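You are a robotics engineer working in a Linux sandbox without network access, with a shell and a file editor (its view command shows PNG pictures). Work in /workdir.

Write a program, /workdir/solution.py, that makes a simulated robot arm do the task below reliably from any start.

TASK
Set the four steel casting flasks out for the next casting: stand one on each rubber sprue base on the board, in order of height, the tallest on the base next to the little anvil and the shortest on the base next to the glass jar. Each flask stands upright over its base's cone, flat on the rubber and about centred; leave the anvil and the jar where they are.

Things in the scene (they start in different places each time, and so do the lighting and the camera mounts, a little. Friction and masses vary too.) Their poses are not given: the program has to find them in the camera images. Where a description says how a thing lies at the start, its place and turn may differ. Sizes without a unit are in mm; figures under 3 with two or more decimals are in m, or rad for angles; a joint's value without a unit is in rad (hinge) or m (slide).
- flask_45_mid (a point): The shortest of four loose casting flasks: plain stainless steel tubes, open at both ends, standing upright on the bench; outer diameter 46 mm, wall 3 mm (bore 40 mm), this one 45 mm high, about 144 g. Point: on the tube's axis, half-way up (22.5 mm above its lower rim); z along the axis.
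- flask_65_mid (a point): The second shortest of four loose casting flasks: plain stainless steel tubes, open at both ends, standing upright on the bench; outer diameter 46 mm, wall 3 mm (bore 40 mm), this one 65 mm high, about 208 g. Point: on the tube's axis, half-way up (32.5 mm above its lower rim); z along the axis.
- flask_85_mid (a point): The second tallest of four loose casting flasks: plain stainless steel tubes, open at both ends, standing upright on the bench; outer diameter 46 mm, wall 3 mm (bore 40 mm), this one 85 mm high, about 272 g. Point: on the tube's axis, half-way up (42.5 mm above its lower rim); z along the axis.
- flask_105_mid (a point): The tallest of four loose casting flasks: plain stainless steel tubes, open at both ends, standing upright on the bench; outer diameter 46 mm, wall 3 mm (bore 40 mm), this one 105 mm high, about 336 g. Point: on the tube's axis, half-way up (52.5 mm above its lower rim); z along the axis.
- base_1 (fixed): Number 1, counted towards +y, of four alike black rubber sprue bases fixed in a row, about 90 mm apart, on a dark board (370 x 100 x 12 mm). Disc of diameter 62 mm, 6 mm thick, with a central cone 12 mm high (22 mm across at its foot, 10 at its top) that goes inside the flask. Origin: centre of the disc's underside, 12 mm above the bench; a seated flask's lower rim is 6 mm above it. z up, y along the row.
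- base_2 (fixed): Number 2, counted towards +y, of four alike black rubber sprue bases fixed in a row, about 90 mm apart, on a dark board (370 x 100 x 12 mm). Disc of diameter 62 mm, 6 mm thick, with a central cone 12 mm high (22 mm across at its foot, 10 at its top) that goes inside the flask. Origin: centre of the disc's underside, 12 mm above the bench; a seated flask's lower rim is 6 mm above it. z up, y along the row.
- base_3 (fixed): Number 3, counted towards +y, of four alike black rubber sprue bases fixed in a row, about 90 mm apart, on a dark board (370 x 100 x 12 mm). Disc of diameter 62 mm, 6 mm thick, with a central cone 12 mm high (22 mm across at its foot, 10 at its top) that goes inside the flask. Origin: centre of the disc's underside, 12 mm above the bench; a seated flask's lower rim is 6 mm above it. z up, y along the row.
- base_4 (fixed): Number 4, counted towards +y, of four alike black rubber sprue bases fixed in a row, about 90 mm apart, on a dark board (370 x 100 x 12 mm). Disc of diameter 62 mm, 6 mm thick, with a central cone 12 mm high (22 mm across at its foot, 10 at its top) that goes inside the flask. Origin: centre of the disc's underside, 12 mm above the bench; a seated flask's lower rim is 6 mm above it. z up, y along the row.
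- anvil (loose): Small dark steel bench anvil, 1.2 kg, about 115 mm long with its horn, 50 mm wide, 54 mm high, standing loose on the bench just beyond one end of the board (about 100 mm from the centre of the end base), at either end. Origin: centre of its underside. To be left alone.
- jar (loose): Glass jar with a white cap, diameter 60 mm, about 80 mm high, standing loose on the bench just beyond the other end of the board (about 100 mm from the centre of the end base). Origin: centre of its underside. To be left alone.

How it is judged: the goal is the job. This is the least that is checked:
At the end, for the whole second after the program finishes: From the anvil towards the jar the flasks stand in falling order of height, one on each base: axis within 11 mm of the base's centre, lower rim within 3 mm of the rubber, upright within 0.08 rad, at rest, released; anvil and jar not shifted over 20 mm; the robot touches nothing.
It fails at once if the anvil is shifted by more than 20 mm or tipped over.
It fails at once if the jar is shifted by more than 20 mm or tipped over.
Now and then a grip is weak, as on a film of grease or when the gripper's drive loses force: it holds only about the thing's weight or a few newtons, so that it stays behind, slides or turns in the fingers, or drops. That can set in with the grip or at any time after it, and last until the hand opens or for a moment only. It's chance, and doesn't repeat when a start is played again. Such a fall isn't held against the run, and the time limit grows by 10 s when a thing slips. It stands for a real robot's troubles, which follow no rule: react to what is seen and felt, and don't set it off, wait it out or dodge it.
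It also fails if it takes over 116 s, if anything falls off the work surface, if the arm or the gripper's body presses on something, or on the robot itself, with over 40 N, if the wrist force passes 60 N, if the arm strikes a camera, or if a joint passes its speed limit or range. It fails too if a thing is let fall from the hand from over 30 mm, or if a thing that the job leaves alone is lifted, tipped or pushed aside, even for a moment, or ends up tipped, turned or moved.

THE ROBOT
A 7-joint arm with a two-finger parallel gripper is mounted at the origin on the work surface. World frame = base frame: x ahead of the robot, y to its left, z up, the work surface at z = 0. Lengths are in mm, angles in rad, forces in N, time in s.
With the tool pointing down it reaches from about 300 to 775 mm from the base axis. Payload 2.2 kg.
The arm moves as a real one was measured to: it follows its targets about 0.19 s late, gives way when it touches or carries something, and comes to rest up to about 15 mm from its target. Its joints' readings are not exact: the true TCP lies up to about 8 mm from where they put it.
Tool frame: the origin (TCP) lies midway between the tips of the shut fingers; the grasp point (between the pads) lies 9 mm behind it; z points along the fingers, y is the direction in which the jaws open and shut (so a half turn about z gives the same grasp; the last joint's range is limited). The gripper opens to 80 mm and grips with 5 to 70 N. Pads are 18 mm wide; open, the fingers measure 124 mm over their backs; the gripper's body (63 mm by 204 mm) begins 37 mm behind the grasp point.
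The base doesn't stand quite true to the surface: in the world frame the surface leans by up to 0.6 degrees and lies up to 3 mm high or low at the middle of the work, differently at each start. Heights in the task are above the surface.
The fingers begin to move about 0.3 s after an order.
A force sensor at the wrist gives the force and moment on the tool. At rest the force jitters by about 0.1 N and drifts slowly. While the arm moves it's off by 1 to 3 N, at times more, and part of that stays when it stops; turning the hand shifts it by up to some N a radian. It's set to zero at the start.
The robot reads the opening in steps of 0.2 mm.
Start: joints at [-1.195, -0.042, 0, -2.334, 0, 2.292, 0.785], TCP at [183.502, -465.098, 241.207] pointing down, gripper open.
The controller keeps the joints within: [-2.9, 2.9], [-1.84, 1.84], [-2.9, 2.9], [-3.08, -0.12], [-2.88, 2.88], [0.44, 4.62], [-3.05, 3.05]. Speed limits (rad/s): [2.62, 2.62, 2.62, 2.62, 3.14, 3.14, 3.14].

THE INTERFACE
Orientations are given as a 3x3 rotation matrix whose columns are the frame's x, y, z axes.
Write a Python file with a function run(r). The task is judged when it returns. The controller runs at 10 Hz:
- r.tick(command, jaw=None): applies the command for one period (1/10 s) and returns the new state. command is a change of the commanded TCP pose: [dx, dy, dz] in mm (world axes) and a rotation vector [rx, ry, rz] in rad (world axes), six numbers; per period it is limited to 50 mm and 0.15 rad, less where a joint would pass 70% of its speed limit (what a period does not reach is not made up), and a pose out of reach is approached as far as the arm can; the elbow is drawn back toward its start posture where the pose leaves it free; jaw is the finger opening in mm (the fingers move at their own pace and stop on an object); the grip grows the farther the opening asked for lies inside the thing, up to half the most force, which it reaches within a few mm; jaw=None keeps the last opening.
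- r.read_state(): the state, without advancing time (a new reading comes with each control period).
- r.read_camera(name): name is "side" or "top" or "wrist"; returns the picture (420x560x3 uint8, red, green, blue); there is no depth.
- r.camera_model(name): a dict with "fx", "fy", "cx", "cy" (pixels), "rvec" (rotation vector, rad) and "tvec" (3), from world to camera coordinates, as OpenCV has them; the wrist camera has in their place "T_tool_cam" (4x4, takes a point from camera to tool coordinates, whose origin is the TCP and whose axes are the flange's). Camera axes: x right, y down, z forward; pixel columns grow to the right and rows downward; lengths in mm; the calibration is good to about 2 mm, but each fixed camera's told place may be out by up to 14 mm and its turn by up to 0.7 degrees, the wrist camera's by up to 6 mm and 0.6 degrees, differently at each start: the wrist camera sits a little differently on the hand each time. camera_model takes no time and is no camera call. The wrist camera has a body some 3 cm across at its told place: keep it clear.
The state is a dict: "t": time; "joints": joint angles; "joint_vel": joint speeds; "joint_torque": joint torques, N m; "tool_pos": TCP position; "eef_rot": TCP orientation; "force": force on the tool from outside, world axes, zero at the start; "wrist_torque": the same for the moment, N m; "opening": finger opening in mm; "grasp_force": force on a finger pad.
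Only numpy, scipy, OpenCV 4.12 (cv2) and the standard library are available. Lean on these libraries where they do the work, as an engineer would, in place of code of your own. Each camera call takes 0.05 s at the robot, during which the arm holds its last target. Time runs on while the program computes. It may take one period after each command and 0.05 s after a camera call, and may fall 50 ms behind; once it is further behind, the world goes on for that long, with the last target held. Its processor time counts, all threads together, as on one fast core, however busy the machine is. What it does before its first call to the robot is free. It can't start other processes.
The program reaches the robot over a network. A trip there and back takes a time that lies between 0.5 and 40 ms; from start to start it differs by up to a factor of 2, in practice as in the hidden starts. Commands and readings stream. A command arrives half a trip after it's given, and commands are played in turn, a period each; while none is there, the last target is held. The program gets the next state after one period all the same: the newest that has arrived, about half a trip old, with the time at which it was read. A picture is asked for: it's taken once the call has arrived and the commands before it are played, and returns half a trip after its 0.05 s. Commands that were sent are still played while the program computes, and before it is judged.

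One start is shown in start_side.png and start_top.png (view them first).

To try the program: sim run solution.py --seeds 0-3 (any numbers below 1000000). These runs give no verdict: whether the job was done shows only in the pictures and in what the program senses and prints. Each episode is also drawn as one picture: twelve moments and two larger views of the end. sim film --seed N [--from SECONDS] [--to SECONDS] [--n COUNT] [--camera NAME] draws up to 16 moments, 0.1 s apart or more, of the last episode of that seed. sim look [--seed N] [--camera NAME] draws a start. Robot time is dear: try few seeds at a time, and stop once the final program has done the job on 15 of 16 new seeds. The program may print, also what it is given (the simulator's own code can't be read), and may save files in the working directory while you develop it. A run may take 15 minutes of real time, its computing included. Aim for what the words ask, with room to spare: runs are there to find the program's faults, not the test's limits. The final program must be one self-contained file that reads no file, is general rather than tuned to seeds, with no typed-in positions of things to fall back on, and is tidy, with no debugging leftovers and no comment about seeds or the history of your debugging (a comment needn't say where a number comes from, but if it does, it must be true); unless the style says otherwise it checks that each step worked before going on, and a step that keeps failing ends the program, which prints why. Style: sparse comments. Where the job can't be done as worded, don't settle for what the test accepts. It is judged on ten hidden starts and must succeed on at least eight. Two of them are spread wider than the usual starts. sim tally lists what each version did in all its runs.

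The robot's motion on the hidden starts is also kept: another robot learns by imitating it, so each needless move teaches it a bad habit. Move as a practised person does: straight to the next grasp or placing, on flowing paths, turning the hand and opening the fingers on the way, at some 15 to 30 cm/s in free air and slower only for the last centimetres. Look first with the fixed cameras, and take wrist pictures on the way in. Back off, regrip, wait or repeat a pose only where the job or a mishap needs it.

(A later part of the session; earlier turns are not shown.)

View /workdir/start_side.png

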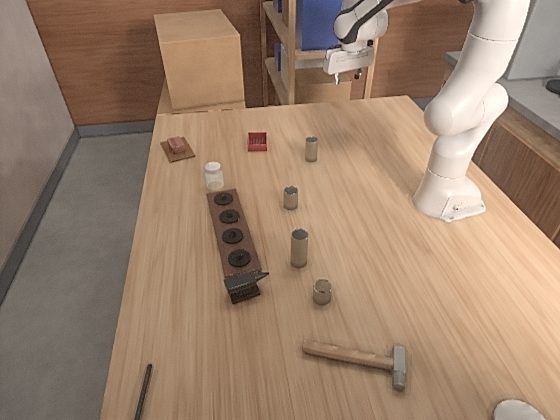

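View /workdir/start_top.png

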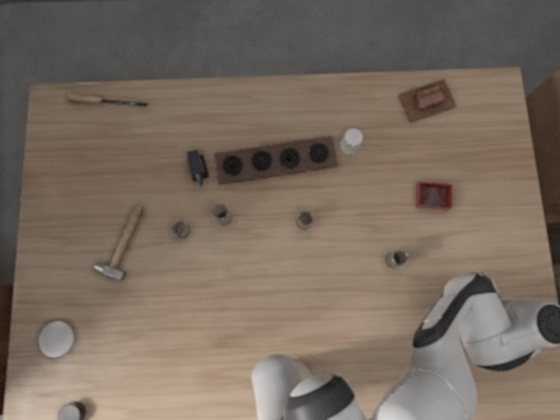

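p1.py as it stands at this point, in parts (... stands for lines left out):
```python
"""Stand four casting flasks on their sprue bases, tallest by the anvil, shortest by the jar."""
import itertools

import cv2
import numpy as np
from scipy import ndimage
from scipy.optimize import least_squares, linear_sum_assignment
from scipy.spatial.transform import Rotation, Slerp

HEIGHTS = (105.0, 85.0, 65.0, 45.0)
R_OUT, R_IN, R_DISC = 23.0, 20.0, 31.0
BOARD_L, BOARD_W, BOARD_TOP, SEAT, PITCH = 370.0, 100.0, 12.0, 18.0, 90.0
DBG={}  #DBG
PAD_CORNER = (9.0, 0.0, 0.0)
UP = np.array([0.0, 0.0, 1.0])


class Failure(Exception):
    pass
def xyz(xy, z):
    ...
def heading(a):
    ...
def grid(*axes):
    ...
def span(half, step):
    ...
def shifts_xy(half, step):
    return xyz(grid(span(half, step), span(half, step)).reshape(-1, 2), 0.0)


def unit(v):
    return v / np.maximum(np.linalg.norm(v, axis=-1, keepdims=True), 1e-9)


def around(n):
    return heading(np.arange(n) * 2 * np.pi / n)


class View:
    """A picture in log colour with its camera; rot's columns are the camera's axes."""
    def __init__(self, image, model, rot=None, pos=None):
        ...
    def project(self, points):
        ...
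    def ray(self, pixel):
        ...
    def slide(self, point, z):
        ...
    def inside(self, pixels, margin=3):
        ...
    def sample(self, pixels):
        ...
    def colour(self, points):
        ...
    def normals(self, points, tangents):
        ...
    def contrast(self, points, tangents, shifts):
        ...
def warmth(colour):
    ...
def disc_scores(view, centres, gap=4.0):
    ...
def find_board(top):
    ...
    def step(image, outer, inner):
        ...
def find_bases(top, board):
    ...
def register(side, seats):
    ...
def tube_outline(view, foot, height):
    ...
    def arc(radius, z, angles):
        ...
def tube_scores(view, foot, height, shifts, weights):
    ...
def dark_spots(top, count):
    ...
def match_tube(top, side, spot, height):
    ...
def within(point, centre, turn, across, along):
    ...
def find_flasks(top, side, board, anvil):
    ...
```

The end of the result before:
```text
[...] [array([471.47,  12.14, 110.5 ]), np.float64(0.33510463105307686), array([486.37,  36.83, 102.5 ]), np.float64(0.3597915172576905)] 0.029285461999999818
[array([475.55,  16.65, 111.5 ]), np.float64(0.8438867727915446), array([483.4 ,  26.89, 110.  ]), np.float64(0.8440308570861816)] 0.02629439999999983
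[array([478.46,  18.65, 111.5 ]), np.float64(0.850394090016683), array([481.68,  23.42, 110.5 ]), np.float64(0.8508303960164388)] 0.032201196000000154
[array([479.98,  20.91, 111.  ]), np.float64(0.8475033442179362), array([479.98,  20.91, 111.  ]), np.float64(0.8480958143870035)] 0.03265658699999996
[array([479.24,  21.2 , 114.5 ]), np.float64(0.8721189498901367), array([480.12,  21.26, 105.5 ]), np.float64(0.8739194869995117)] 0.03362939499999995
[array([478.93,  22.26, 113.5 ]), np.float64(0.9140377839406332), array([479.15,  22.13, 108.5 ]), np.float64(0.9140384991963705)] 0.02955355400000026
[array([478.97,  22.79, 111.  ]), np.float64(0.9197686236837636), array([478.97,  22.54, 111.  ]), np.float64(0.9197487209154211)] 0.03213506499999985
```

```bash
cd /workdir; cat > p3.py <<'E'


def pointing_down(yaw):
    return Rotation.from_euler("xz", [np.pi, yaw])


def ease(u):
    u = np.clip(u, 0, 1)
    return u * u * (3 - 2 * u)


def rounded(points, cuts):
    """A dense line through the points, each corner cut by a curve."""
    parts = [points[:1]]
    u = np.linspace(0, 1, 14)[:, None]
    for before, corner, after, (lead, trail) in zip(points, points[1:], points[2:], cuts):
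        a, b = corner + lead * unit(before - corner), corner + trail * unit(after - corner)
        parts.append((1 - u) ** 2 * a + 2 * u * (1 - u) * corner + u ** 2 * b)
    line = np.vstack(parts + [points[-1:]])
    length = np.append(0, np.cumsum(np.linalg.norm(np.diff(line, axis=0), axis=1) + 1e-9))
    even = np.linspace(0, length[-1], max(int(length[-1] / 2), 12))
    return np.column_stack([np.interp(even, length, axis) for axis in line.T])


class Path:
    """A line timed within limits on speed, acceleration and rate of turn."""

    def __init__(self, line, start, end, turned=None, speed=SPEED, last_speed=0.0):
        self.line, self.turn = line, Slerp([0, 1], Rotation.concatenate([start, end]))
        self.turned = ease(np.linspace(0, 1, len(line))) if turned is None else turned
        steps = np.gradient(line, axis=0)
        ds = max(np.linalg.norm(steps, axis=1).mean(), 1e-3)
        bend = np.linalg.norm(np.gradient(unit(steps), axis=0), axis=1) / ds
        twist = np.gradient(self.turned) * (end * start.inv()).magnitude() / ds
        left = np.arange(len(line))[::-1] * ds
        v = np.minimum.reduce([np.sqrt(1.5 * ACCEL / (bend + 1e-9)), TURN_RATE / (abs(twist) + 1e-9),
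                               np.minimum(55 + 2.5 * left, speed)])
        v[0], v[-1] = 0.0, last_speed
        for order in (v, v[::-1]):
            for i in range(1, len(v)):
                order[i] = min(order[i], np.sqrt(order[i - 1] ** 2 + 2 * ACCEL * ds))
        self.times = np.append(0, np.cumsum(2 * ds / (v[1:] + v[:-1])))

    def at(self, t):
        return (np.array([np.interp(t, self.times, axis) for axis in self.line.T]),
                self.turn(np.clip(np.interp(t, self.times, self.turned), 0, 1)))


class Arm:
    """Tracks a wanted pose, making up for the offset that friction and load leave."""

    def __init__(self, robot):
        self.robot = robot
        self.model = robot.camera_model("wrist")
        self.state = robot.read_state()
        self.mount = calibrate_mount(robot.read_camera("wrist"), self.model, self.state["opening"])
        self.want, self.want_rot = self.pos, self.rot
        self.sent = deque([(self.state["t"] - age, self.pos, self.rot) for age in (1.0, 0.1)], 8)
        self.offset = np.zeros(6)
        self.jaw = None
        self.wants_picture = False

    @property
    def pos(self):
        return np.array(self.state["tool_pos"], float)

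    @property
    def rot(self):
        return Rotation.from_matrix(self.state["eef_rot"])

    def step(self, pos=None, rot=None, adapt=1.0):
        if pos is not None:
            self.want = pos
        if rot is not None:
            self.want_rot = rot
        _, last, last_rot = self.sent[-1]
        move = limited(self.want - self.offset[:3] - last, 48)
        turn = limited((Rotation.from_rotvec(-self.offset[3:]) * self.want_rot * last_rot.inv()).as_rotvec(), 0.148)
        self.state = self.robot.tick([*move, *turn], self.jaw)
        self.sent.append((max(self.state["t"], self.sent[-1][0] + 0.01), last + move,
                          Rotation.from_rotvec(turn) * last_rot))
        now = self.rot
        times = [t for t, _, _ in self.sent]
        errors = np.array([np.append(self.pos - p, (now * q.inv()).as_rotvec()) for _, p, q in self.sent])
        error = np.array([np.interp(times[-1] - LAGS, times, e).mean() for e in errors.T])
        self.offset = np.clip(self.offset + 0.3 * np.multiply(adapt, error - self.offset), -MAX_OFFSET, MAX_OFFSET)
        LOG.append((self.want, self.want_rot, self.offset, self.state, self.jaw))  #DBG

    def look(self):
        before, image = self.robot.read_state(), self.robot.read_camera("wrist")
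        self.state = after = self.robot.read_state()
        share = np.clip(1 - PICTURE_AGE / max(after["t"] - before["t"], 1e-3), 0, 1)
        pos = (1 - share) * np.array(before["tool_pos"]) + share * self.pos
        rot = Slerp([0, 1], Rotation.from_matrix([before["eef_rot"], after["eef_rot"]]))(share).as_matrix()
        view = View(image, self.model, rot @ self.mount[:3, :3], pos + rot @ self.mount[:3, 3])
        view.tool_pos, view.tool_rot = pos, rot
        PICS.append((after["t"], image, pos, rot))  #DBG
        return view

    def line_to(self, pos, rot=None, speed=SPEED):
        rot = self.want_rot if rot is None else rot
        path = Path(rounded(np.array([self.want, pos]), []), self.want_rot, rot, speed=speed)
        for t in np.arange(PERIOD, path.times[-1] + PERIOD, PERIOD):
            self.step(*path.at(t))
E
python3 - <<'E'
s=open('/workdir/p1.py').read()
s=s.replace("import itertools\n","from collections import deque\n").replace("DBG={}  #DBG","DBG,LOG,PICS={},[],[]  #DBG")
s=s.replace("UP = np","""PERIOD, PICTURE_AGE = 0.1, 0.055
SPEED, ACCEL, TURN_RATE = 280.0, 600.0, 1.0
LAGS = np.array([0.12, 0.21, 0.30])
MAX_OFFSET = np.array([16, 16, 16, 0.04, 0.04, 0.04])
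UP = np""",1)
s=s.replace("def around(","""def limited(v, length):
    return v * min(1.0, length / max(np.linalg.norm(v), 1e-9))


def around(""")
open('/workdir/p1.py','w').write(s)
E
cat p1.py p2.py p3.py > probe.py; cat >> probe.py <<'E'

import pickle
np.set_printoptions(precision=2,suppress=True,linewidth=160)
def run(r):
    top,side=[View(r.read_camera(n),r.camera_model(n)) for n in ('top','side')]
    b=find_board(top);seats,an,jar=find_bases(top,b);sh=register(side,seats);F=find_flasks(top,side,b,an)
    A=Arm(r);print('mount',(A.mount-A.model['T_tool_cam'])[:3,3])
    g=xyz(F[0]+sh/2,105.);az=np.arctan2(g[1],g[0]);res=[]
    def go(p,y=None,n=5):
        A.line_to(p,None if y is None else pointing_down(y))
        for i in range(n): A.step()
    for y in (-1.57,0,1.57):
        go(xyz(g,150.),az+y);v=A.look();g,sc=search(rim_scores,v,g,25,12);res.append(g);print(y,g,sc,A.pos-A.want)
    print('tool-frame error',v.tool_rot.T@(res[2]-res[0])/2)
    g=(res[2]+res[0])/2
    go(g-30*UP);A.look();T0=np.mean([l[3]['wrist_torque'] for l in LOG[-3:]],0)
    A.jaw=30
    for i in range(9): A.step()
    A.look();go(g+60*UP);A.look()
    s=seats[0]+xyz(g-F[0],0.)
    go(xyz(s,165.),b[2]+1.57);A.look();go(xyz(s,125.));A.look()
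    f0=A.state['force'][2]
    for i in range(25):
        A.step(A.want-3*UP,adapt=[1,1,0,1,1,1])
        if A.state['force'][2]>f0+8:break
    A.look();A.jaw=70
    for i in range(7): A.step(adapt=0)
    go(A.want+50*UP);A.look()
    pickle.dump(dict(L=LOG,P=PICS,seat=s,mount=A.mount,m=A.model),open('data/last.pkl','wb'))
E
for s in 0 4 5; do sim run probe.py --seeds $s; mv data/last.pkl data/p$s.pkl; done
cat > lg.py <<'E'
import pickle,numpy as np,cv2,sys
from scipy.spatial.transform import Rotation as Ro
np.set_printoptions(precision=1,suppress=True,linewidth=200)
d=pickle.load(open(f'data/{sys.argv[1]}.pkl','rb'))
for w,wr,o,s,j in d['L']:
  if float(sys.argv[2])<=s['t']<=float(sys.argv[3]): print('%.2f'%s['t'],w,s['tool_pos']-w,'o',o[:3],np.rint((Ro.from_matrix(s['eef_rot'])*wr.inv()).as_rotvec()*1000),'F',s['force'],j,'%.1f %.1f'%(s['opening'],s['grasp_force']))
E
python3 lg.py p4 9 30
python3 -c "
import pickle,numpy as np,cv2
cv2.imwrite('w.png',cv2.resize(np.vstack([np.hstack([p[1][:,:,::-1] for p in pickle.load(open(f'data/p{s}.pkl','rb'))['P'][4:]]) for s in (0,4,5)]),None,fx=.6,fy=.6,interpolation=cv2.INTER_AREA))"
```

View /workdir/w.png

```text
seed 0: ran (20.57 s, 0.25 s of it while the program computed)
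  peaks (forces smoothed over 0.04 s; joint_speed as a share of its limit): {'wrist_N': 7.79, 'joint_speed': 0.35}
  printed:
    mount [ 6.06 -2.29  1.96]
    -1.57 [479.15  18.37 109.5 ] 0.9047495524088541 [ 4.5   0.58 -5.15]
    0 [480.8   20.18 108.5 ] 0.5197109778722128 [ 0.17  0.2  -0.39]
    1.57 [478.52  22.32 110.  ] 0.6949892044067383 [-0.75  0.06  0.93]
    tool-frame error [ 1.99 -0.15 -0.25]
seed 0 drawn, picture: /workdir/pics/film_32_0.png
1 run
seed 4: ran (22.01 s, 0.29 s of it while the program computed)
  peaks (forces smoothed over 0.04 s; joint_speed as a share of its limit): {'wrist_N': 5.75, 'joint_speed': 0.35}
  printed:
    mount [ 1.06  0.27 -3.48]
    -1.57 [569.63 234.44 108.5 ] 0.8099028269449869 [ 7.09  0.34 -7.32]
    0 [570.45 234.61 107.5 ] 0.6046642859776815 [-2.3  -2.03 -1.17]
    1.57 [569.45 236.26 109.  ] 0.6877952416737875 [-0.61 -2.9   0.91]
    tool-frame error [ 0.87  0.29 -0.25]
seed 4 drawn, picture: /workdir/pics/film_33_4.png
1 run
seed 5: ran (20.19 s, 0.3 s of it while the program computed)
  peaks (forces smoothed over 0.04 s; joint_speed as a share of its limit): {'wrist_N': 8.74, 'joint_speed': 0.4}
  printed:
    mount [-1.56 -1.17 -1.97]
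    -1.57 [ 505.5  -178.02  104.  ] 0.8260560830434164 [ 3.11 -2.64 -3.52]
    0 [ 506.23 -178.72  102.5 ] 0.804159959157308 [-1.71 -2.48  1.48]
    1.57 [ 507.53 -176.19  104.  ] 0.7248875300089518 [-0.12 -0.53 -0.22]
    tool-frame error [1.18 0.68 0.01]
seed 5 drawn, picture: /workdir/pics/film_34_5.png
1 run
9.03 [570.5 234.6 150. ] [-1.2  0.1  3. ] o [-3.2 -1.  -1.1] [ 7. -0. 10.] F [ 2.4  2.1 -0.2] None 80.5 0.0
9.12 [570.5 234.6 150. ] [-1.  -0.4  2.8] o [-3.4 -1.2 -0.6] [ 6. -0. 20.] F [2.6 1.5 0.6] None 80.5 0.0
9.22 [570.5 234.6 150. ] [-0.7 -1.5  2.4] o [-3.5 -1.6 -0.2] [ 3. -1. 23.] F [3.1 1.5 0.5] None 80.5 0.0
9.32 [570.5 234.6 150. ] [-0.6 -2.4  1.6] o [-3.6 -2.1 -0. ] [-1. -1. 24.] F [2.6 1.8 0.5] None 80.5 0.0
9.53 [570.4 234.6 146.9] [-0.7 -3.   3.4] o [-3.8 -2.8  0.1] [-10.  -2.  26.] F [2.9 1.6 0.3] None 80.5 0.0
9.62 [570.3 234.7 138. ] [-0.9 -2.8 11.9] o [-4.  -3.3  0.4] [-11.  -2.  26.] F [2.9 1.8 0.6] None 80.5 0.0
9.72 [570.1 234.9 123.1] [-1.3 -3.  24.9] o [-4.3 -3.8  1.2] [-13.   1.  24.] F [2.6 2.1 1. ] None 80.5 0.0
9.82 [569.9 235.  108.4] [-1.7 -3.2 34.1] o [-4.8 -4.4  2.4] [-13.   5.  21.] F [2.4 0.9 0.9] None 80.5 0.0
9.93 [569.8 235.2  97. ] [-1.4 -2.8 34.9] o [-5.1 -4.8  4. ] [-11.   7.  19.] F [3.1 1.  1.2] None 80.5 0.0
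10.03 [569.7 235.3  88.1] [-1.3 -2.3 28.9] o [-5.3 -5.1  5.1] [-8.  9. 18.] F [1.7 0.8 0.4] None 80.5 0.0
10.12 [569.6 235.3  81.3] [-1.6 -1.9 19.9] o [-5.7 -5.4  5. ] [-5. 10. 17.] F [2.7 2.8 0.2] None 80.5 0.0
10.22 [569.5 235.4  78.8] [-2.  -1.7  8.8] o [-6.1 -5.7  4. ] [-3. 11. 15.] F [3.1 3.5 0.4] None 80.5 0.0
10.32 [569.5 235.4  78.8] [-1.9 -1.4 -0.8] o [-6.5 -5.9  2.6] [-1. 11. 13.] F [ 2.4  1.7 -1.9] None 80.5 0.0
10.43 [569.5 235.4  78.8] [-1.3 -0.9 -5.6] o [-6.6 -6.   1.3] [ 0. 10. 10.] F [ 2.3  2.  -1.1] None 80.5 0.0
10.53 [569.5 235.4  78.8] [-0.2 -0.3 -5.9] o [-6.5 -6.   0.3] [1. 8. 7.] F [ 1.9  1.6 -0.6] None 80.5 0.0
10.62 [569.5 235.4  78.8] [ 1.3  0.8 -4.7] o [-6.1 -5.7 -0.3] [2. 5. 5.] F [ 2.3  1.4 -0.1] None 80.5 0.0
10.72 [569.5 235.4  78.8] [ 2.5  1.6 -3.7] o [-5.5 -5.3 -0.9] [2. 2. 2.] F [ 2.1  1.5 -0.5] None 80.5 0.0
10.93 [569.5 235.4  78.8] [ 3.1  2.1 -3.4] o [-4.7 -4.8 -1.7] [ 1.  1. -2.] F [ 2.5  1.9 -0.2] 30 80.5 0.0
11.03 [569.5 235.4  78.8] [ 3.1  2.1 -3.5] o [-4.1 -4.4 -2.4] [ 1.  1. -3.] F [2.5 2.1 0.2] 30 80.5 0.0
11.12 [569.5 235.4  78.8] [ 3.1  2.  -3.7] o [-3.6 -4.1 -3.1] [ 1.  1. -5.] F [2.5 1.8 0.2] 30 80.5 0.0
11.22 [569.5 235.4  78.8] [ 3.1  1.8 -3.8] o [-3.  -3.8 -3.8] [ 0.  1. -7.] F [2.3 1.9 0.2] 30 77.8 0.0
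11.32 [569.5 235.4  78.8] [ 3.2  1.7 -3.7] o [-2.4 -3.5 -4.4] [-0.  1. -9.] F [ 2.3  1.9 -0.3] 30 68.8 0.0
11.43 [569.5 235.4  78.8] [ 3.3  1.8 -3.1] o [-1.8 -3.1 -5. ] [ -0.   0. -10.] F [ 2.4  2.  -0. ] 30 59.0 0.0
11.53 [569.5 235.4  78.8] [ 3.5  2.  -2.5] o [-1.1 -2.7 -5.3] [ -1.  -1. -12.] F [ 1.9  1.6 -0.5] 30 49.1 0.4
11.62 [569.5 235.4  78.8] [ 3.5  2.1 -2.4] o [-0.5 -2.3 -5.7] [ -1.  -1. -12.] F [ 2.5  1.7 -1.3] 30 45.8 35.0
11.72 [569.5 235.4  78.8] [ 3.5  2.  -2.4] o [ 0.2 -1.9 -6.2] [ -1.  -1. -12.] F [ 2.9  2.  -1.4] 30 45.8 35.0
11.92 [569.5 235.4  81.8] [ 3.6  1.9 -5.5] o [ 1.  -1.5 -6.9] [-1. -1. -8.] F [ 2.8  1.9 -1.3] 30 45.8 35.0
12.02 [569.5 235.4  90.8] [  3.5   1.9 -14.3] o [ 1.7 -1.1 -7.7] [-0. -1. -7.] F [ 3.1  1.8 -2.5] 30 45.8 35.0
12.12 [569.5 235.4 105.8] [  3.    1.6 -28.8] o [ 2.2 -0.9 -9.3] [ 0. -0. -6.] F [ 2.8  1.7 -4.6] 30 45.8 35.0
12.22 [569.5 235.4 124.2] [  3.3   1.6 -43.5] o [  2.8  -0.6 -11.8] [ 3. -4. -4.] F [ 2.   1.7 -5.5] 30 45.8 35.0
12.32 [569.5 235.4 138.9] [  4.7   1.9 -48. ] o [  3.8  -0.2 -14.9] [  6. -11.  -3.] F [ 1.5  2.5 -4.3] 30 45.8 35.0
12.42 [569.5 235.4 150.4] [  5.8   2.  -42.6] o [  5.    0.2 -16. ] [  6. -14.  -2.] F [ 2.   0.8 -4.7] 30 45.8 35.0
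12.52 [569.5 235.4 159.3] [  6.    1.9 -31.1] o [  6.2   0.5 -16. ] [  6. -15.  -2.] F [ 2.8  0.7 -3.5] 30 45.8 35.0
12.62 [569.5 235.4 166.1] [  5.1   1.5 -18.7] o [  7.    0.7 -15.7] [  4. -16.  -1.] F [ 2.8  2.4 -2.7] 30 45.8 35.0
12.72 [569.5 235.4 168.8] [ 3.3  1.  -6.6] o [  7.3   0.8 -14.4] [  3. -15.  -1.] F [ 2.1  2.6 -2.7] 30 45.8 35.0
12.82 [569.5 235.4 168.8] [1.1 0.4 2.3] o [  7.3   0.8 -12.8] [  1. -12.  -1.] F [ 3.3  2.3 -2.8] 30 45.8 35.0
12.92 [569.5 235.4 168.8] [-0.8 -0.1  5.8] o [  6.9   0.8 -11.6] [ 0. -9. -0.] F [ 2.2  1.6 -2.9] 30 45.8 35.0
13.02 [569.5 235.4 168.8] [-2.2 -0.7  5. ] o [  6.3   0.6 -11. ] [-1. -6. -0.] F [ 2.6  2.5 -3.1] 30 45.8 35.0
13.12 [569.5 235.4 168.8] [-3.8 -1.5  3.2] o [  5.4   0.2 -10.6] [-2. -2.  0.] F [ 2.5  1.8 -4.5] 30 45.8 35.0
13.22 [569.5 235.4 168.8] [-4.7 -2.2  2.1] o [  4.5  -0.3 -10.4] [-3.  1.  0.] F [ 2.6  2.2 -4.1] 30 45.8 35.0
13.41 [570.2 232.3 168.7] [-5.5  0.5  1.8] o [  3.3  -0.8 -10. ] [-3.  1.  0.] F [ 2.9  2.  -3.3] 30 45.8 35.0
13.51 [571.9 223.6 168.6] [-7.2  9.   1.8] o [ 2.3 -1.  -9.6] [-3.  2.  1.] F [ 2.6  2.2 -3.5] 30 45.8 35.0
13.61 [574.9 208.9 168.5] [-9.4 21.8  1.9] o [ 1.4 -0.7 -9.3] [-3.  2.  7.] F [ 2.4  3.1 -4.4] 30 45.8 35.0
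13.71 [579.1 188.3 168.3] [-11.4  36.7   1.9] o [ 0.8 -0.1 -9. ] [-4.  2. 19.] F [ 1.7  3.1 -3.9] 30 45.8 35.0
13.81 [584.5 162.2 168.1] [-12.9  51.6   1.6] o [ 0.3  1.2 -8.9] [-6.  2. 40.] F [ 2.6  2.3 -4.2] 30 45.8 35.0
13.91 [590.1 134.8 167.9] [-13.2  61.    0.7] o [ 0.   2.7 -8.9] [-8.  5. 64.] F [ 2.2  4.  -5.1] 30 45.8 35.0
14.01 [595.7 107.3 167.6] [-12.2  63.1  -0.3] o [ 0.1  3.7 -9.2] [-9.  8. 84.] F [ 1.2  4.1 -2.2] 30 45.8 35.0
14.11 [601.3  79.9 167.4] [-10.8  60.3  -1.1] o [ 0.5  3.7 -9.6] [-9. 11. 99.] F [ 5.8  4.8 -4.7] 30 45.8 35.0
14.21 [606.9  52.5 167.1] [-10.1  56.   -1.1] o [ 0.9  2.8 -9.9] [ -8.  12. 109.] F [ 3.2  0.7 -3.6] 30 45.8 35.0
14.31 [612.5  25.  166.9] [-10.9  52.7  -0.7] o [  0.9   1.5 -10.1] [ -6.  12. 116.] F [ 2.5  1.9 -6.3] 30 45.8 35.0
14.41 [618.1  -2.4 166.7] [-13.4  51.6  -0.2] o [  0.3   0.3 -10.1] [ -3.  12. 120.] F [ 4.4 -1.  -2.9] 30 45.8 35.0
14.51 [623.7 -29.8 166.4] [-17.1  52.5   0.5] o [ -1.2  -0.5 -10. ] [ -1.  11. 122.] F [ 3.6 -1.1 -1.6] 30 45.8 35.0
14.61 [629.3 -57.3 166.2] [-20.1  54.6   2.4] o [-3.1 -0.7 -9.5] [  2.   6. 123.] F [ 2.4  0.2 -3.2] 30 45.8 35.0
14.71 [634.9 -84.7 165.9] [-21.2  56.9   4.4] o [-5.  -0.6 -8.5] [  4.  -2. 119.] F [ 1.   2.9 -4.9] 30 45.8 35.0
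14.81 [ 640.5 -111.8  165.7] [-20.7  58.3   5.5] o [-6.5 -0.2 -7.4] [  4. -11. 109.] F [ 1.9 -1.  -3.1] 30 45.8 35.0
14.91 [ 645.1 -134.5  165.5] [-18.9  54.6   5.3] o [-7.9  0.3 -6.6] [  3. -14.  88.] F [ 4.3  1.1 -6. ] 30 45.8 35.0
15.01 [ 648.7 -152.2  165.4] [-16.1  46.    4.2] o [-9.1  0.6 -6. ] [  2. -13.  59.] F [ 3.8 -0.1 -3.8] 30 45.8 35.0
15.11 [ 651.5 -165.9  165.2] [-12.9  35.7   2.6] o [-10.    0.5  -5.8] [  0. -10.  31.] F [ 2.3  1.6 -4.7] 30 45.8 35.0
15.21 [ 653.7 -176.6  165.1] [-9.7 26.6  0.8] o [-10.5   0.2  -5.9] [-1. -6.  8.] F [ 4.3  0.1 -4.4] 30 45.8 35.0
15.31 [ 655.4 -185.   165.1] [-6.7 19.6 -0.8] o [-10.7  -0.2  -6.3] [-3. -3. -9.] F [ 4.4  0.2 -4.4] 30 45.8 35.0
15.41 [ 656.6 -191.   165. ] [-3.8 14.3 -1.9] o [-10.6  -0.5  -6.8] [ -4.   0. -17.] F [ 3.4 -0.3 -3.9] 30 45.8 35.0
15.51 [ 657.  -192.8  165. ] [-0.8  7.8 -2.4] o [-10.2  -0.7  -7.3] [ -5.   2. -20.] F [ 2.8  0.6 -4.2] 30 45.8 35.0
15.61 [ 657.  -192.8  165. ] [ 1.8  2.5 -2.5] o [-9.6 -0.9 -7.8] [ -5.   2. -19.] F [ 3.   0.8 -3.9] 30 45.8 35.0
15.71 [ 657.  -192.8  165. ] [ 3.5  0.2 -2.4] o [-8.8 -0.9 -8.2] [ -2.   2. -16.] F [ 2.8 -0.  -3.7] 30 45.8 35.0
15.81 [ 657.  -192.8  165. ] [ 4.4  0.2 -2.1] o [-7.9 -0.8 -8.5] [  2.   0. -13.] F [ 2.4  0.9 -3.6] 30 45.8 35.0
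15.91 [ 657.  -192.8  165. ] [ 5.   1.2 -1.9] o [-6.9 -0.4 -8.9] [  5.  -1. -11.] F [ 2.8  0.9 -3.9] 30 45.8 35.0
16.01 [ 657.  -192.8  165. ] [ 5.2  2.1 -2.1] o [-5.9  0.1 -9.3] [ 8. -1. -8.] F [ 2.7  0.7 -4.3] 30 45.8 35.0
16.20 [ 657.  -192.8  161.9] [5.2 2.3 0.7] o [-4.7  0.6 -9.7] [12. -2. -6.] F [ 2.2  1.  -4.1] 30 45.8 35.0
16.30 [ 657.  -192.8  153. ] [5.1 2.  9.5] o [-3.7  1.  -9.8] [14. -2. -6.] F [ 2.4  0.6 -4. ] 30 45.8 35.0
16.40 [ 657.  -192.8  142. ] [ 4.8  1.7 20. ] o [-2.9  1.2 -9.1] [14. -2. -5.] F [ 2.8  0.8 -3.1] 30 45.8 35.0
16.50 [ 657.  -192.8  133.3] [ 3.4  1.5 25.1] o [-2.5  1.4 -7.7] [15.  4. -4.] F [ 2.9  0.8 -2.7] 30 45.8 35.0
16.60 [ 657.  -192.8  127. ] [ 0.7  1.5 23.9] o [-2.7  1.7 -6.1] [16. 15. -3.] F [ 3.4 -1.6 -3.8] 30 45.8 35.0
16.70 [ 657.  -192.8  125. ] [-1.   1.2 15.9] o [-3.1  1.9 -5.2] [15. 20. -1.] F [ 4.5  0.4 -4.4] 30 45.8 35.0
16.80 [ 657.  -192.8  125. ] [-1.8  0.9  6.2] o [-3.5  2.1 -5.2] [12. 21.  1.] F [ 2.7  0.9 -3.3] 30 45.8 35.0
16.90 [ 657.  -192.8  125. ] [-1.8  0.6 -0.7] o [-3.8  2.1 -6. ] [10. 20.  3.] F [ 2.7  1.3 -3.7] 30 45.8 35.0
17.00 [ 657.  -192.8  125. ] [-1.2  0.3 -3.7] o [-4.   2.1 -7. ] [ 7. 16.  5.] F [ 2.7  1.  -4.2] 30 45.8 35.0
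17.10 [ 657.  -192.8  125. ] [-0.3  0.  -3.8] o [-3.9  2.1 -7.7] [ 5. 12.  6.] F [ 2.7  1.  -3.7] 30 45.8 35.0
17.20 [ 657.  -192.8  125. ] [ 0.6 -0.3 -3.5] o [-3.7  2.  -8.2] [4. 8. 8.] F [ 2.8  1.1 -3.2] 30 45.8 35.0
17.40 [ 657.  -192.8  122. ] [ 1.6 -0.8 -0.2] o [-3.3  1.8 -8.2] [2. 3. 9.] F [ 3.   1.  -3.6] 30 45.8 35.0
17.50 [ 657.  -192.8  119. ] [ 1.7 -0.9  2.8] o [-2.9  1.6 -8.2] [ 2.  2. 10.] F [ 3.1  1.2 -3.7] 30 45.8 35.0
17.60 [ 657.  -192.8  116. ] [ 1.8 -0.9  5.4] o [-2.6  1.4 -8.2] [ 2.  1. 10.] F [ 3.3  1.  -3.5] 30 45.8 35.0
17.70 [ 657.  -192.8  113. ] [ 1.2 -0.7  7.1] o [-2.4  1.3 -8.2] [ 2. -0. 11.] F [ 3.4  1.4 -3.6] 30 45.8 35.0
17.80 [ 657.  -192.8  110. ] [ 0.1 -0.4  8. ] o [-2.6  1.3 -8.2] [ 2. -0. 11.] F [ 2.9  1.  -3. ] 30 45.8 35.0
17.90 [ 657.  -192.8  107. ] [-0.9 -0.1  8.8] o [-2.9  1.3 -8.2] [ 2. -0. 10.] F [ 2.5  1.9 -4.3] 30 45.8 35.0
18.00 [ 657.  -192.8  104. ] [-1.6  0.2  9.2] o [-3.3  1.4 -8.2] [2. 0. 9.] F [ 3.1  1.4 -4.1] 30 45.8 35.0
18.10 [ 657.  -192.8  101. ] [-1.9  0.4  9.4] o [-3.6  1.5 -8.2] [1. 0. 7.] F [ 3.1  0.5 -3.5] 30 45.8 35.0
18.20 [ 657.  -192.8   98. ] [-1.9  0.5  9.4] o [-4.   1.6 -8.2] [1. 0. 5.] F [ 3.1  0.4 -3.8] 30 45.8 35.0
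18.30 [ 657.  -192.8   95. ] [-1.9  0.6  9.2] o [-4.3  1.7 -8.2] [0. 0. 4.] F [ 2.1  0.  -5.1] 30 45.8 35.0
18.40 [ 657.  -192.8   92. ] [-2.   0.6  9.1] o [-4.7  1.8 -8.2] [0. 0. 3.] F [ 2.2  0.6 -3.5] 30 45.8 35.0
18.50 [ 657.  -192.8   89. ] [-2.1  0.6  8.9] o [-5.1  1.9 -8.2] [-0.  1.  2.] F [ 2.5  1.1 -3.8] 30 45.8 35.0
18.60 [ 657.  -192.8   86. ] [-2.1  0.7  9. ] o [-5.5  2.1 -8.2] [-0.  0.  1.] F [-0.9  3.7  9.6] 30 45.8 35.0
18.80 [ 657.  -192.8   86. ] [-2.   0.9  9.1] o [-5.5  2.1 -8.2] [-0.  0.  0.] F [0.9 1.7 1.7] 70 45.8 35.0
18.90 [ 657.  -192.8   86. ] [-2.   0.9  9.1] o [-5.5  2.1 -8.2] [-0.  0.  0.] F [0.5 1.6 2.1] 70 45.8 35.0
19.00 [ 657.  -192.8   86. ] [-1.9  1.   9. ] o [-5.5  2.1 -8.2] [-0.  0.  0.] F [0.6 1.8 2.6] 70 45.8 35.0
19.10 [ 657.  -192.8   86. ] [-1.7  0.9  9.1] o [-5.5  2.1 -8.2] [-0. -1.  0.] F [ 2.3  1.4 -0.3] 70 48.6 0.3
19.20 [ 657.  -192.8   86. ] [-0.9  0.6  9.3] o [-5.5  2.1 -8.2] [-2. -4.  0.] F [2.9 0.7 0.2] 70 57.4 0.0
19.30 [ 657.  -192.8   86. ] [-0.7  0.3  9.4] o [-5.5  2.1 -8.2] [-2. -6.  0.] F [ 3.1  0.8 -0. ] 70 67.0 0.0
19.40 [ 657.  -192.8   86. ] [-0.6  0.1  9.4] o [-5.5  2.1 -8.2] [-2. -6.  0.] F [2.7 1.  0.2] 70 69.6 0.0
19.50 [ 657.  -192.8   89.1] [-0.6  0.   6.3] o [-5.7  2.1 -5.4] [-2. -7. -0.] F [2.8 1.  0.2] 70 70.0 0.0
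19.60 [ 657.  -192.8   98. ] [-0.6  0.1 -2.6] o [-5.8  2.1 -3.6] [-2. -7.  0.] F [2.7 1.  0.1] 70 70.0 0.0
19.70 [ 657.  -192.8  110.9] [  0.   -0.1 -14.8] o [-5.7  2.1 -3.1] [-3. -8.  0.] F [ 2.5  0.3 -0.3] 70 70.0 0.0
19.80 [ 657.  -192.8  121.3] [  2.3  -0.6 -22.9] o [-5.   1.9 -3.9] [ -5. -13.   0.] F [ 1.9  1.5 -0.6] 70 70.0 0.0
19.90 [ 657.  -192.8  129.4] [  5.6  -1.5 -25.7] o [-3.5  1.5 -5.5] [ -7. -22.   0.] F [3.8 0.4 0. ] 70 70.0 0.0
20.00 [ 657.  -192.8  134.6] [  7.5  -2.  -22.8] o [-1.9  1.1 -7.2] [ -8. -27.   0.] F [3.8 0.2 0.4] 70 70.0 0.0
20.10 [ 657.  -192.8  136. ] [  7.9  -2.  -14.6] o [-0.4  0.7 -8.2] [ -8. -27.   0.] F [3.4 0.8 0.2] 70 70.0 0.0
20.20 [ 657.  -192.8  136. ] [ 7.1 -1.7 -5.6] o [ 0.7  0.4 -8.1] [ -6. -24.   0.] F [3.6 0.7 1.2] 70 70.0 0.0
20.30 [ 657.  -192.8  136. ] [ 6.  -1.5  0.6] o [ 1.7  0.2 -7.4] [ -4. -20.  -0.] F [2.8 0.1 1.1] 70 70.0 0.0
20.40 [ 657.  -192.8  136. ] [ 4.9 -1.3  3.4] o [ 2.4 -0.  -6.5] [ -3. -15.  -0.] F [3.4 1.1 0.4] 70 70.0 0.0
20.50 [ 657.  -192.8  136. ] [ 3.9 -1.1  3.4] o [ 3.1 -0.2 -5.9] [ -2. -11.  -0.] F [2.7 0.7 0.3] 70 70.0 0.0
20.60 [ 657.  -192.8  136. ] [ 3.1 -1.   3. ] o [ 3.5 -0.4 -5.5] [-1. -7. -0.] F [3.  0.7 0.1] 70 70.0 0.0
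```

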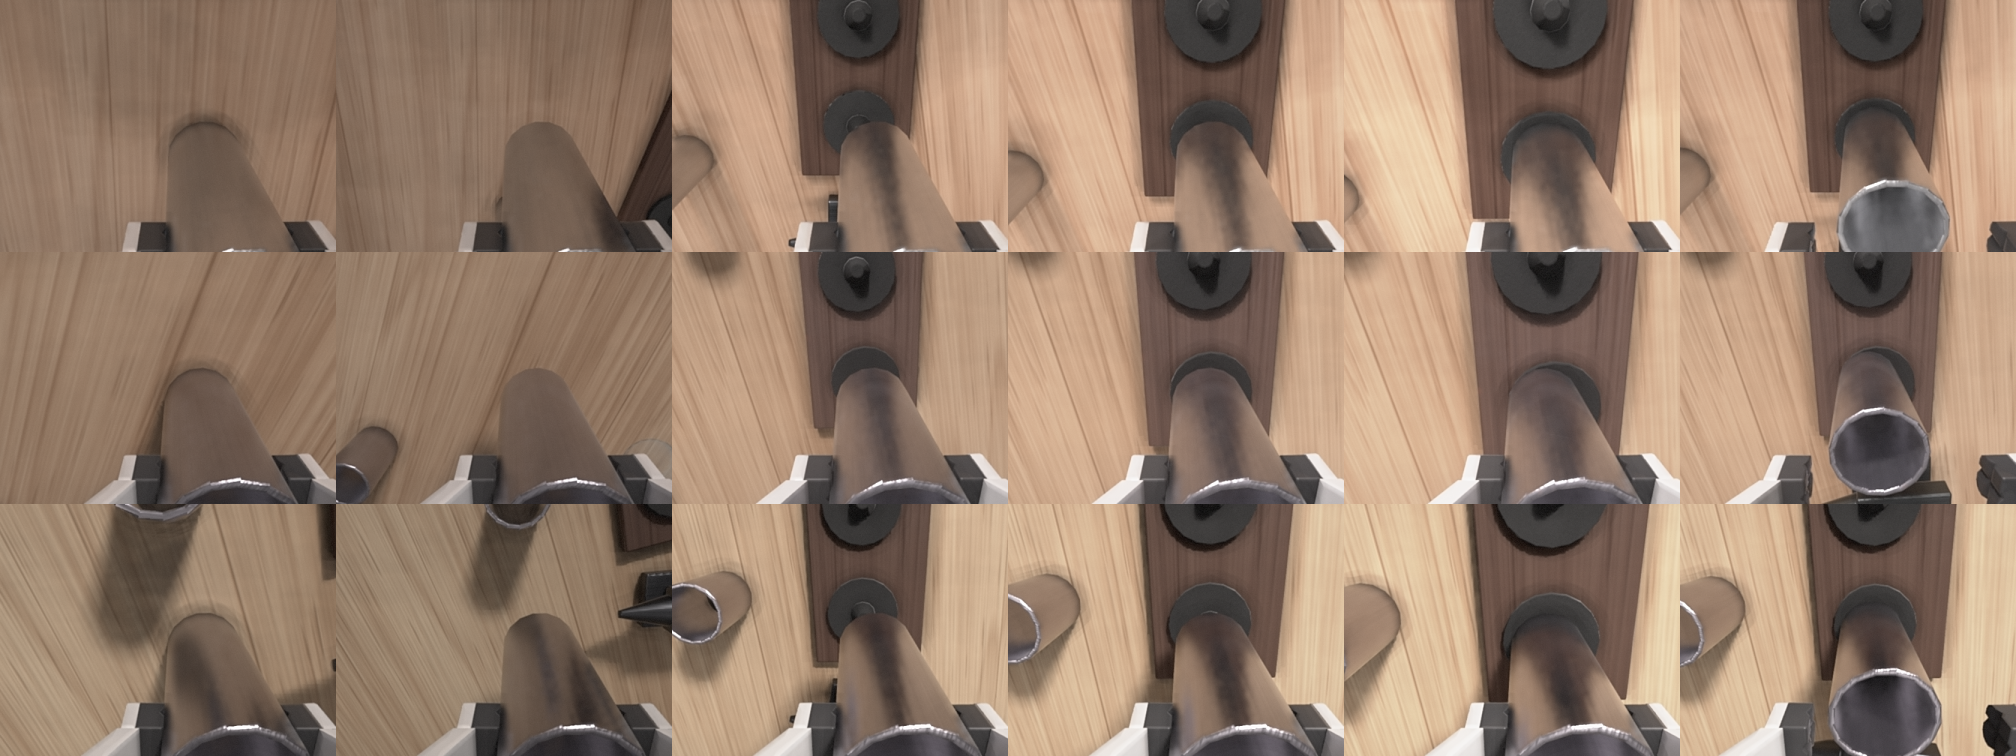

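```bash
cd /workdir; cat > kin.py <<'E'
import numpy as np
from scipy.spatial.transform import Rotation
LINKS = ((0, 333, 0), (0, 0, -1), (0, 316, 1), (82.5, 0, 1), (-82.5, 384, -1), (0, 0, 1), (88, 0, 1))
def fk(q,L=219.4):
    R,p=np.eye(3),np.zeros(3);ax=[];o=[]
    for (a,d,t),x in zip(LINKS,q):
        p=p+a*R[:,0];R=R@Rotation.from_euler('XZ',[t*np.pi/2,x]).as_matrix();p=p+d*R[:,2];ax.append(R[:,2]);o.append(p)
    p=p+L*R[:,2];ax=np.array(ax)
    return p,R@Rotation.from_euler('z',-np.pi/4).as_matrix(),np.hstack([np.cross(ax,p-np.array(o)),ax]).T
E
cat > id.py <<'E'
from kin import *
import pickle,cv2
np.set_printoptions(precision=3,suppress=True,linewidth=200)
rows=[]
for sd in (0,4,5):
    L=pickle.load(open(f'data/p{sd}.pkl','rb'))['L'];off=np.zeros(6);T=[];Q=[];C=[];V=[]
    for w,wr,o,s,j in L:
        cp=w-off[:3];cr=Rotation.from_rotvec(-off[3:])*wr;off=o
        q=C[-1].copy() if C else s['joints'].copy()
        q0=np.array([-1.195, -0.042, 0, -2.334, 0, 2.292, 0.785])
        q[2]=L[min(len(C)+2,len(L)-1)][3]['joints'][2]
        for i in range(5):
            p,R,J=fk(q);e=np.append(cp-p,(cr*Rotation.from_matrix(R).inv()).as_rotvec());k=[0,1,3,4,5,6];q[k]+=np.linalg.solve(J[:,k],e)
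        T.append(s['t']);Q.append(s['joints']);C.append(q);V.append(s['joint_vel'])
    p,R,J=fk(s['joints']);print(p-s['tool_pos'],abs(R-s['eef_rot']).max(),np.array(Q)[::20,2],np.array(Q)[::20,4])
    T,Q,C,V=map(np.array,(T,Q,C,V))
    E=np.array([np.mean([np.interp(T-l,T,C[:,j]) for l in (.12,.19,.26)],0)-Q[:,j] for j in range(7)]).T
    im=np.full((7*170,660,3),255,np.uint8)
    for j in range(7):
        y=85+170*j
        for k in (-1,0,1):cv2.line(im,(0,y+k*30),(660,y+k*30),(200,200,200))
        cv2.polylines(im,[np.c_[T*30,y-np.tanh(V[:,j]/.1)*60].astype(np.int32)],0,(255,150,0));cv2.polylines(im,[np.c_[T*30,y-E[:,j]*3000].astype(np.int32)],0,(0,0,255))
        m=(abs(V[:,j])>.02)&np.array([l[3]['grasp_force']<1 for l in L])
        if m.sum()>5:
            A=np.c_[np.sign(V[m,j]),V[m,j],np.ones(m.sum())];x=np.linalg.lstsq(A,E[m,j],rcond=None)[0];print(j+1,x*1000,'%.1f'%(1000*(A@x-E[m,j]).std()))
    rows.append(im)
cv2.imwrite('z.png',np.hstack(rows))
E
python3 id.py
```

View /workdir/z.png

```text
[ 0.001  0.    -0.2  ] 1.1382650886571088e-06 [ 0.     0.518  0.349  0.207  0.138  0.047 -0.017 -0.044 -0.03 ] [-0.     0.123 -0.068 -0.033 -0.021 -0.036  0.006  0.032  0.032]
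1 [ 0.722 48.936  0.722] 3.6
2 [ 10.64  113.341  -5.36 ] 7.7
3 [-0.045 11.622 -0.453] 1.1
4 [  7.398 109.228  -2.193] 3.0
5 [26.2   -5.403 -5.674] 4.4
6 [22.581 47.188 -0.642] 4.7
7 [25.521 32.932 -3.151] 8.9
[ 0.001 -0.    -0.2  ] 1.1378286691732242e-06 [ 0.     0.488  0.317  0.328  0.296  0.131  0.081 -0.151 -0.081 -0.048] [ 0.     0.178 -0.212 -0.182 -0.164 -0.117 -0.044  0.097  0.067  0.042]
1 [ 1.426 36.989  2.431] 3.8
2 [ 11.813 112.747  -4.331] 6.0
3 [ 0.676  8.478 -0.446] 1.3
4 [13.011 98.481 -1.182] 6.4
5 [14.781 46.767 -5.682] 8.4
6 [25.189 30.322 -3.691] 6.6
7 [16.263 47.497 -2.812] 9.0
[ 0.001 -0.    -0.2  ] 1.1508012166400183e-06 [0.    0.327 0.242 0.215 0.15  0.067 0.09  0.043 0.032] [-0.    -0.08  -0.092 -0.082 -0.071 -0.065 -0.033 -0.042 -0.029]
1 [ 1.085 29.169  0.433] 3.3
2 [16.614 70.217 -3.257] 7.8
3 [ 0.662  7.911 -0.274] 1.1
4 [  8.149 111.19   -0.91 ] 4.2
5 [ 22.597 -30.957  -5.455] 2.7
6 [22.848 29.568 -3.808] 5.9
7 [26.493 25.357 -2.916] 9.9
```

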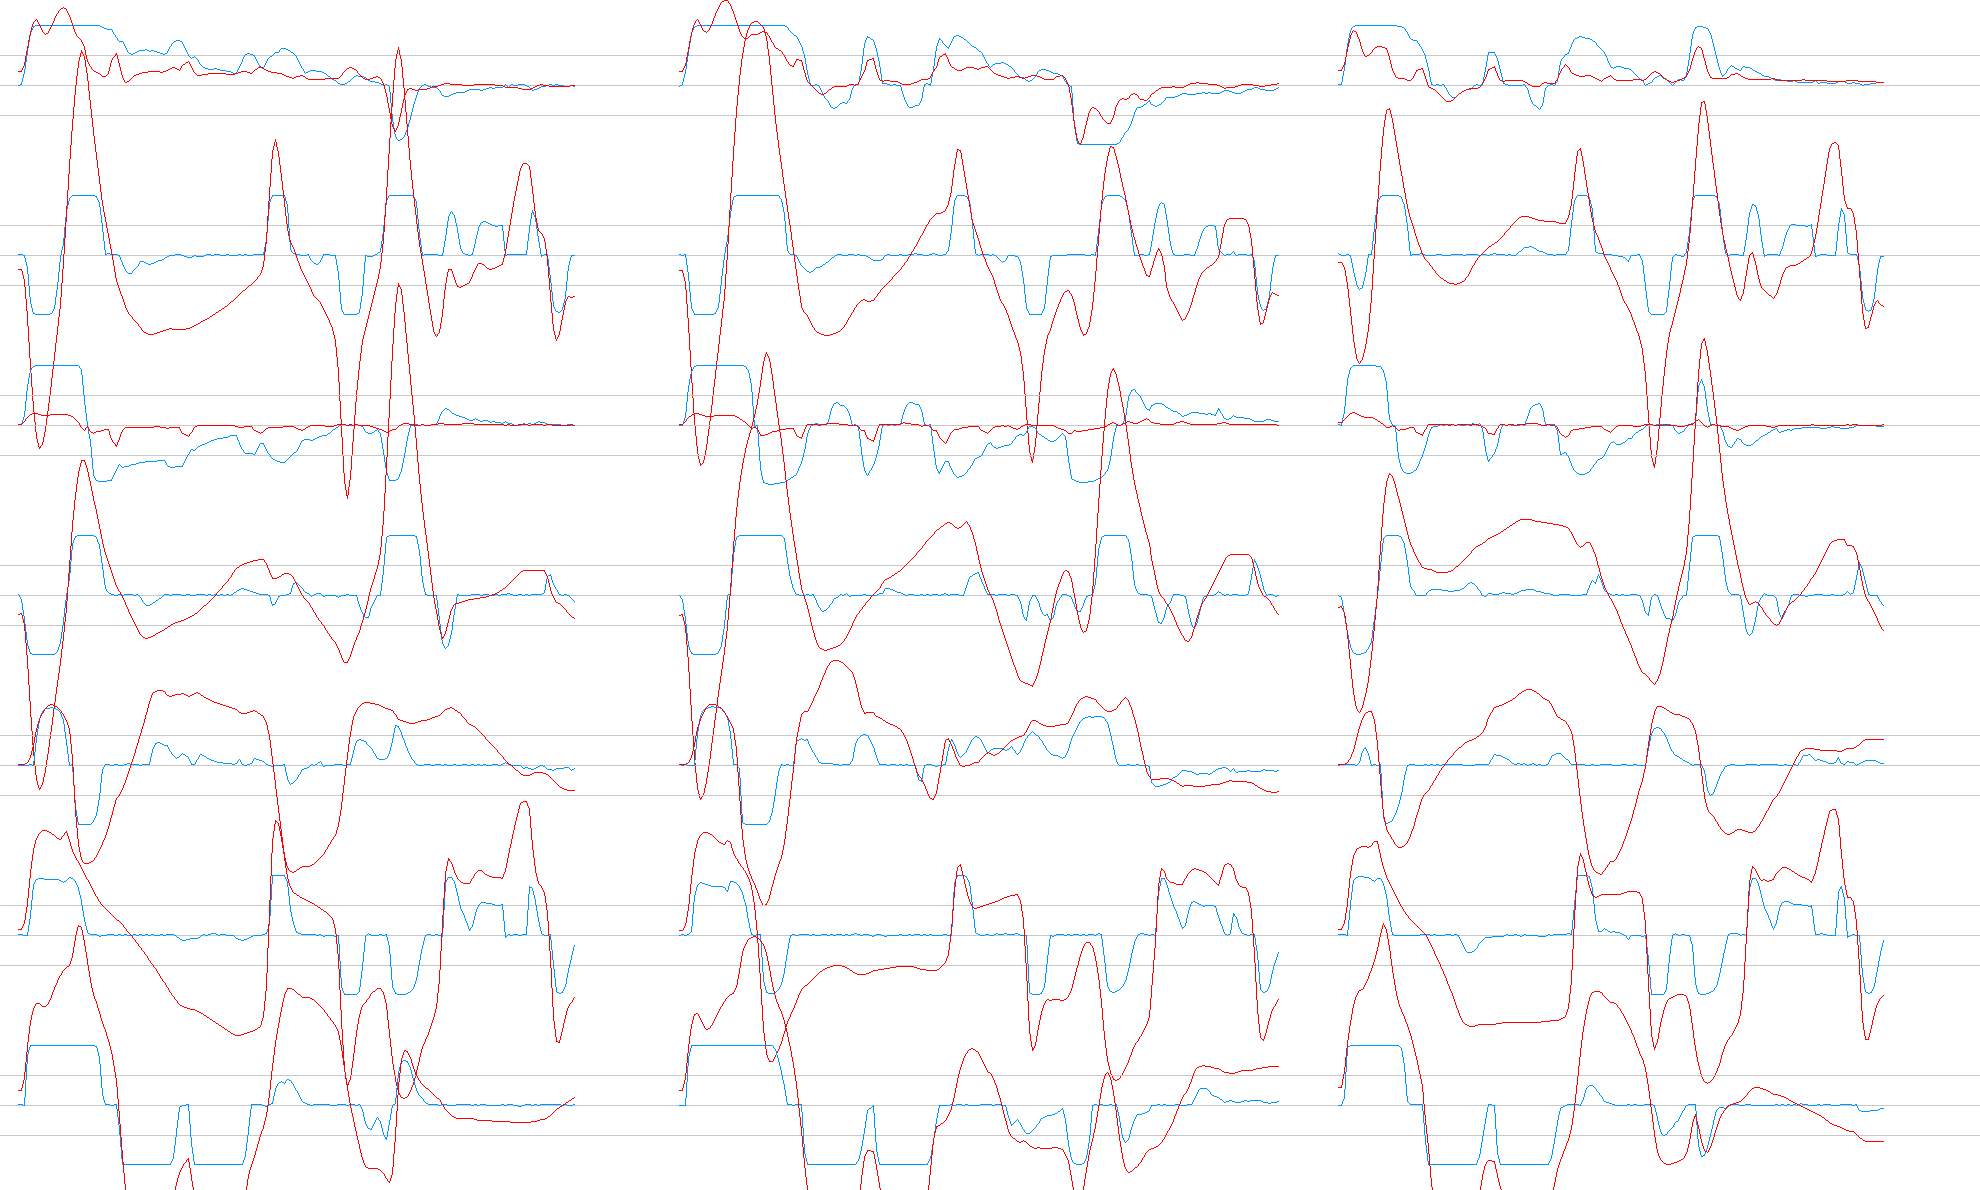

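```bash
cd /workdir; cat > id2.py <<'E'
from kin import *
import pickle
from scipy.optimize import least_squares
np.set_printoptions(precision=4,suppress=True,linewidth=200)
q0=np.array([-1.195, -0.042, 0, -2.334, 0, 2.292, 0.785])
def ik(q,cp,cr,k):
    p,R,J=fk(q,219.6);q=q+k*(np.eye(7)-np.linalg.pinv(J)@J)@(q0-q)
    for i in range(3):
        p,R,J=fk(q,219.6);q=q+np.linalg.pinv(J)@np.append(cp-p,(cr*Rotation.from_matrix(R).inv()).as_rotvec())
    return q
if __name__=='__main__':
  for sd in (0,4,5):
    L=pickle.load(open(f'data/p{sd}.pkl','rb'))['L'][:-24];best=None
    Q=np.array([l[3]['joints'] for l in L]);T=np.array([l[3]['t'] for l in L])
    for k in (.02,.025,.03,.04,.05,.06,.08):
        off=np.zeros(6);q=q0;C=[]
        for w,wr,o,s,j in L:
            q=ik(q,w-off[:3],Rotation.from_rotvec(-off[3:])*wr,k);off=o;C.append(q)
        C=np.array(C);e=(C[:-2,2]-Q[2:,2]).std()
        if best is None or e<best[0]:best=e,k,C
    C=best[2];G=np.array([-fk(q)[2][2]/1000*3.3*(l[3]['grasp_force']>5) for q,l in zip(Q,L)])
    tt=np.arange(T[0]-.2,T[-1]+.02,.02);kt=np.c_[T-.0999,T].ravel();kc=np.stack([np.vstack([q0,C[:-1]]),C],1).reshape(-1,7)
    def sim(x):
        d,tau,dl,m,c=x[:7],x[7:14],x[14],x[15],x[16]
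        u=np.array([np.interp(tt-dl,kt,kc[:,j])+c*np.interp(tt,T,G[:,j]) for j in range(7)]).T
        q=Q[0].copy();v=np.zeros(7);O=[]
        for ui in u:
            e=ui-q;v+=((e-np.clip(e,-d,d))/tau-v)*m;q=q+v*.02;O.append(q)
        O=np.array(O);return np.array([np.interp(T,tt,O[:,j]) for j in range(7)]).T
    Js=np.array([fk(q)[2] for q in Q])*np.array([1,1,1,300,300,300])[:,None]
    f=lambda x:np.einsum('nij,nj->ni',Js,sim(x)-Q).ravel()
    r=least_squares(f,[.01]*7+[.12]*7+[.08,.5,.001],x_scale=[.01]*7+[.1]*7+[.1,.5,.001])
    print(best[:2],r.x,f(r.x).reshape(-1,6).std(0),sep='\n')
E
python3 id2.py
```

```text
(np.float64(0.2174430133599579), 0.03)
[ 0.0025  0.0457 -0.      0.0039  0.0128 -0.0139  0.0073  0.1156  0.1916  0.1394  0.2404  0.1736  0.358   0.1498  0.1158  1.4596 -0.0108]
[4.981  4.5541 6.1408 4.1362 6.7752 2.6741]
(np.float64(0.2223441914092773), 0.03)
[ 0.      0.0204  0.     -0.0295 -0.0003  0.0145  0.0127  0.1522  0.2253  0.147   0.2827  0.2372  0.3265  0.1738  0.0883  1.6734 -0.0261]
[11.1054  5.5679 20.4936  7.2485 11.9307  4.4843]
(np.float64(0.18559757268464266), 0.03)
[ 0.0055  0.0184  0.      0.0057  0.0119 -0.0115  0.0044  0.0878  0.1757  0.1112  0.1957  0.1427  0.2688  0.1146  0.1395  1.1496 -0.0131]
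[3.4833 3.8271 6.4206 3.2455 5.8222 3.5422]
/workdir/id2.py:28: RuntimeWarning: overflow encountered in multiply
  e=ui-q;v+=((e-np.clip(e,-d,d))/tau-v)*m;q=q+v*.02;O.append(q)
/workdir/id2.py:28: RuntimeWarning: invalid value encountered in subtract
  e=ui-q;v+=((e-np.clip(e,-d,d))/tau-v)*m;q=q+v*.02;O.append(q)
/workdir/id2.py:28: RuntimeWarning: invalid value encountered in add
  e=ui-q;v+=((e-np.clip(e,-d,d))/tau-v)*m;q=q+v*.02;O.append(q)
scipy/optimize/_lsq/trf.py:527: RuntimeWarning: overflow encountered in dot
  cost_new = 0.5 * np.dot(f_new, f_new)
/workdir/id2.py:28: RuntimeWarning: overflow encountered in divide
  e=ui-q;v+=((e-np.clip(e,-d,d))/tau-v)*m;q=q+v*.02;O.append(q)
```

```bash
cd /workdir; python3 - <<'E'
s=open('id2.py').read()
a=s.index('def ik');b=s.index("if __name__")
s=s[:a]+'''def ik(q,cp,cr,q3):
    q=q.copy();q[2]=q3;k=[0,1,3,4,5,6]
    for i in range(3):
        p,R,J=fk(q,219.6);q[k]+=np.linalg.solve(J[:,k],np.append(cp-p,(cr*Rotation.from_matrix(R).inv()).as_rotvec()))
    return q
'''+s[b:]
s=s.replace("(.02,.025,.03,.04,.05,.06,.08)","(0,)").replace("*wr,k);off","*wr,np.interp(s['t']+.21,T,Q[:,2]));off").replace("x_scale=","bounds=([0]*7+[.04]*7+[0,.1,-.01],[.05]*7+[.4]*7+[.2,1,.02]),x_scale=")
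open('id2.py','w').write(s)
E
python3 id2.py
```

```text
(np.float64(0.0017771459085364118), 0)
[0.0011 0.0146 0.0001 0.0112 0.0128 0.0214 0.0127 0.1295 0.1719 0.1297 0.1708 0.1149 0.2092 0.1382 0.12   0.3686 0.0071]
[1.8026 1.2516 2.914  1.5955 1.5615 1.2916]
(np.float64(0.0019750673336545823), 0)
[0.0006 0.0073 0.0001 0.0098 0.0105 0.0131 0.0108 0.1025 0.1661 0.1024 0.1584 0.115  0.2139 0.1159 0.1417 0.5256 0.005 ]
[2.5493 1.4865 3.3874 1.8721 1.7994 1.095 ]
(np.float64(0.0012657199855773487), 0)
[0.0014 0.0054 0.0008 0.0114 0.0153 0.0163 0.0159 0.12   0.188  0.138  0.1671 0.1408 0.2171 0.1391 0.11   0.3838 0.0054]
[2.0894 1.2102 2.2346 1.4409 1.345  1.6663]
```

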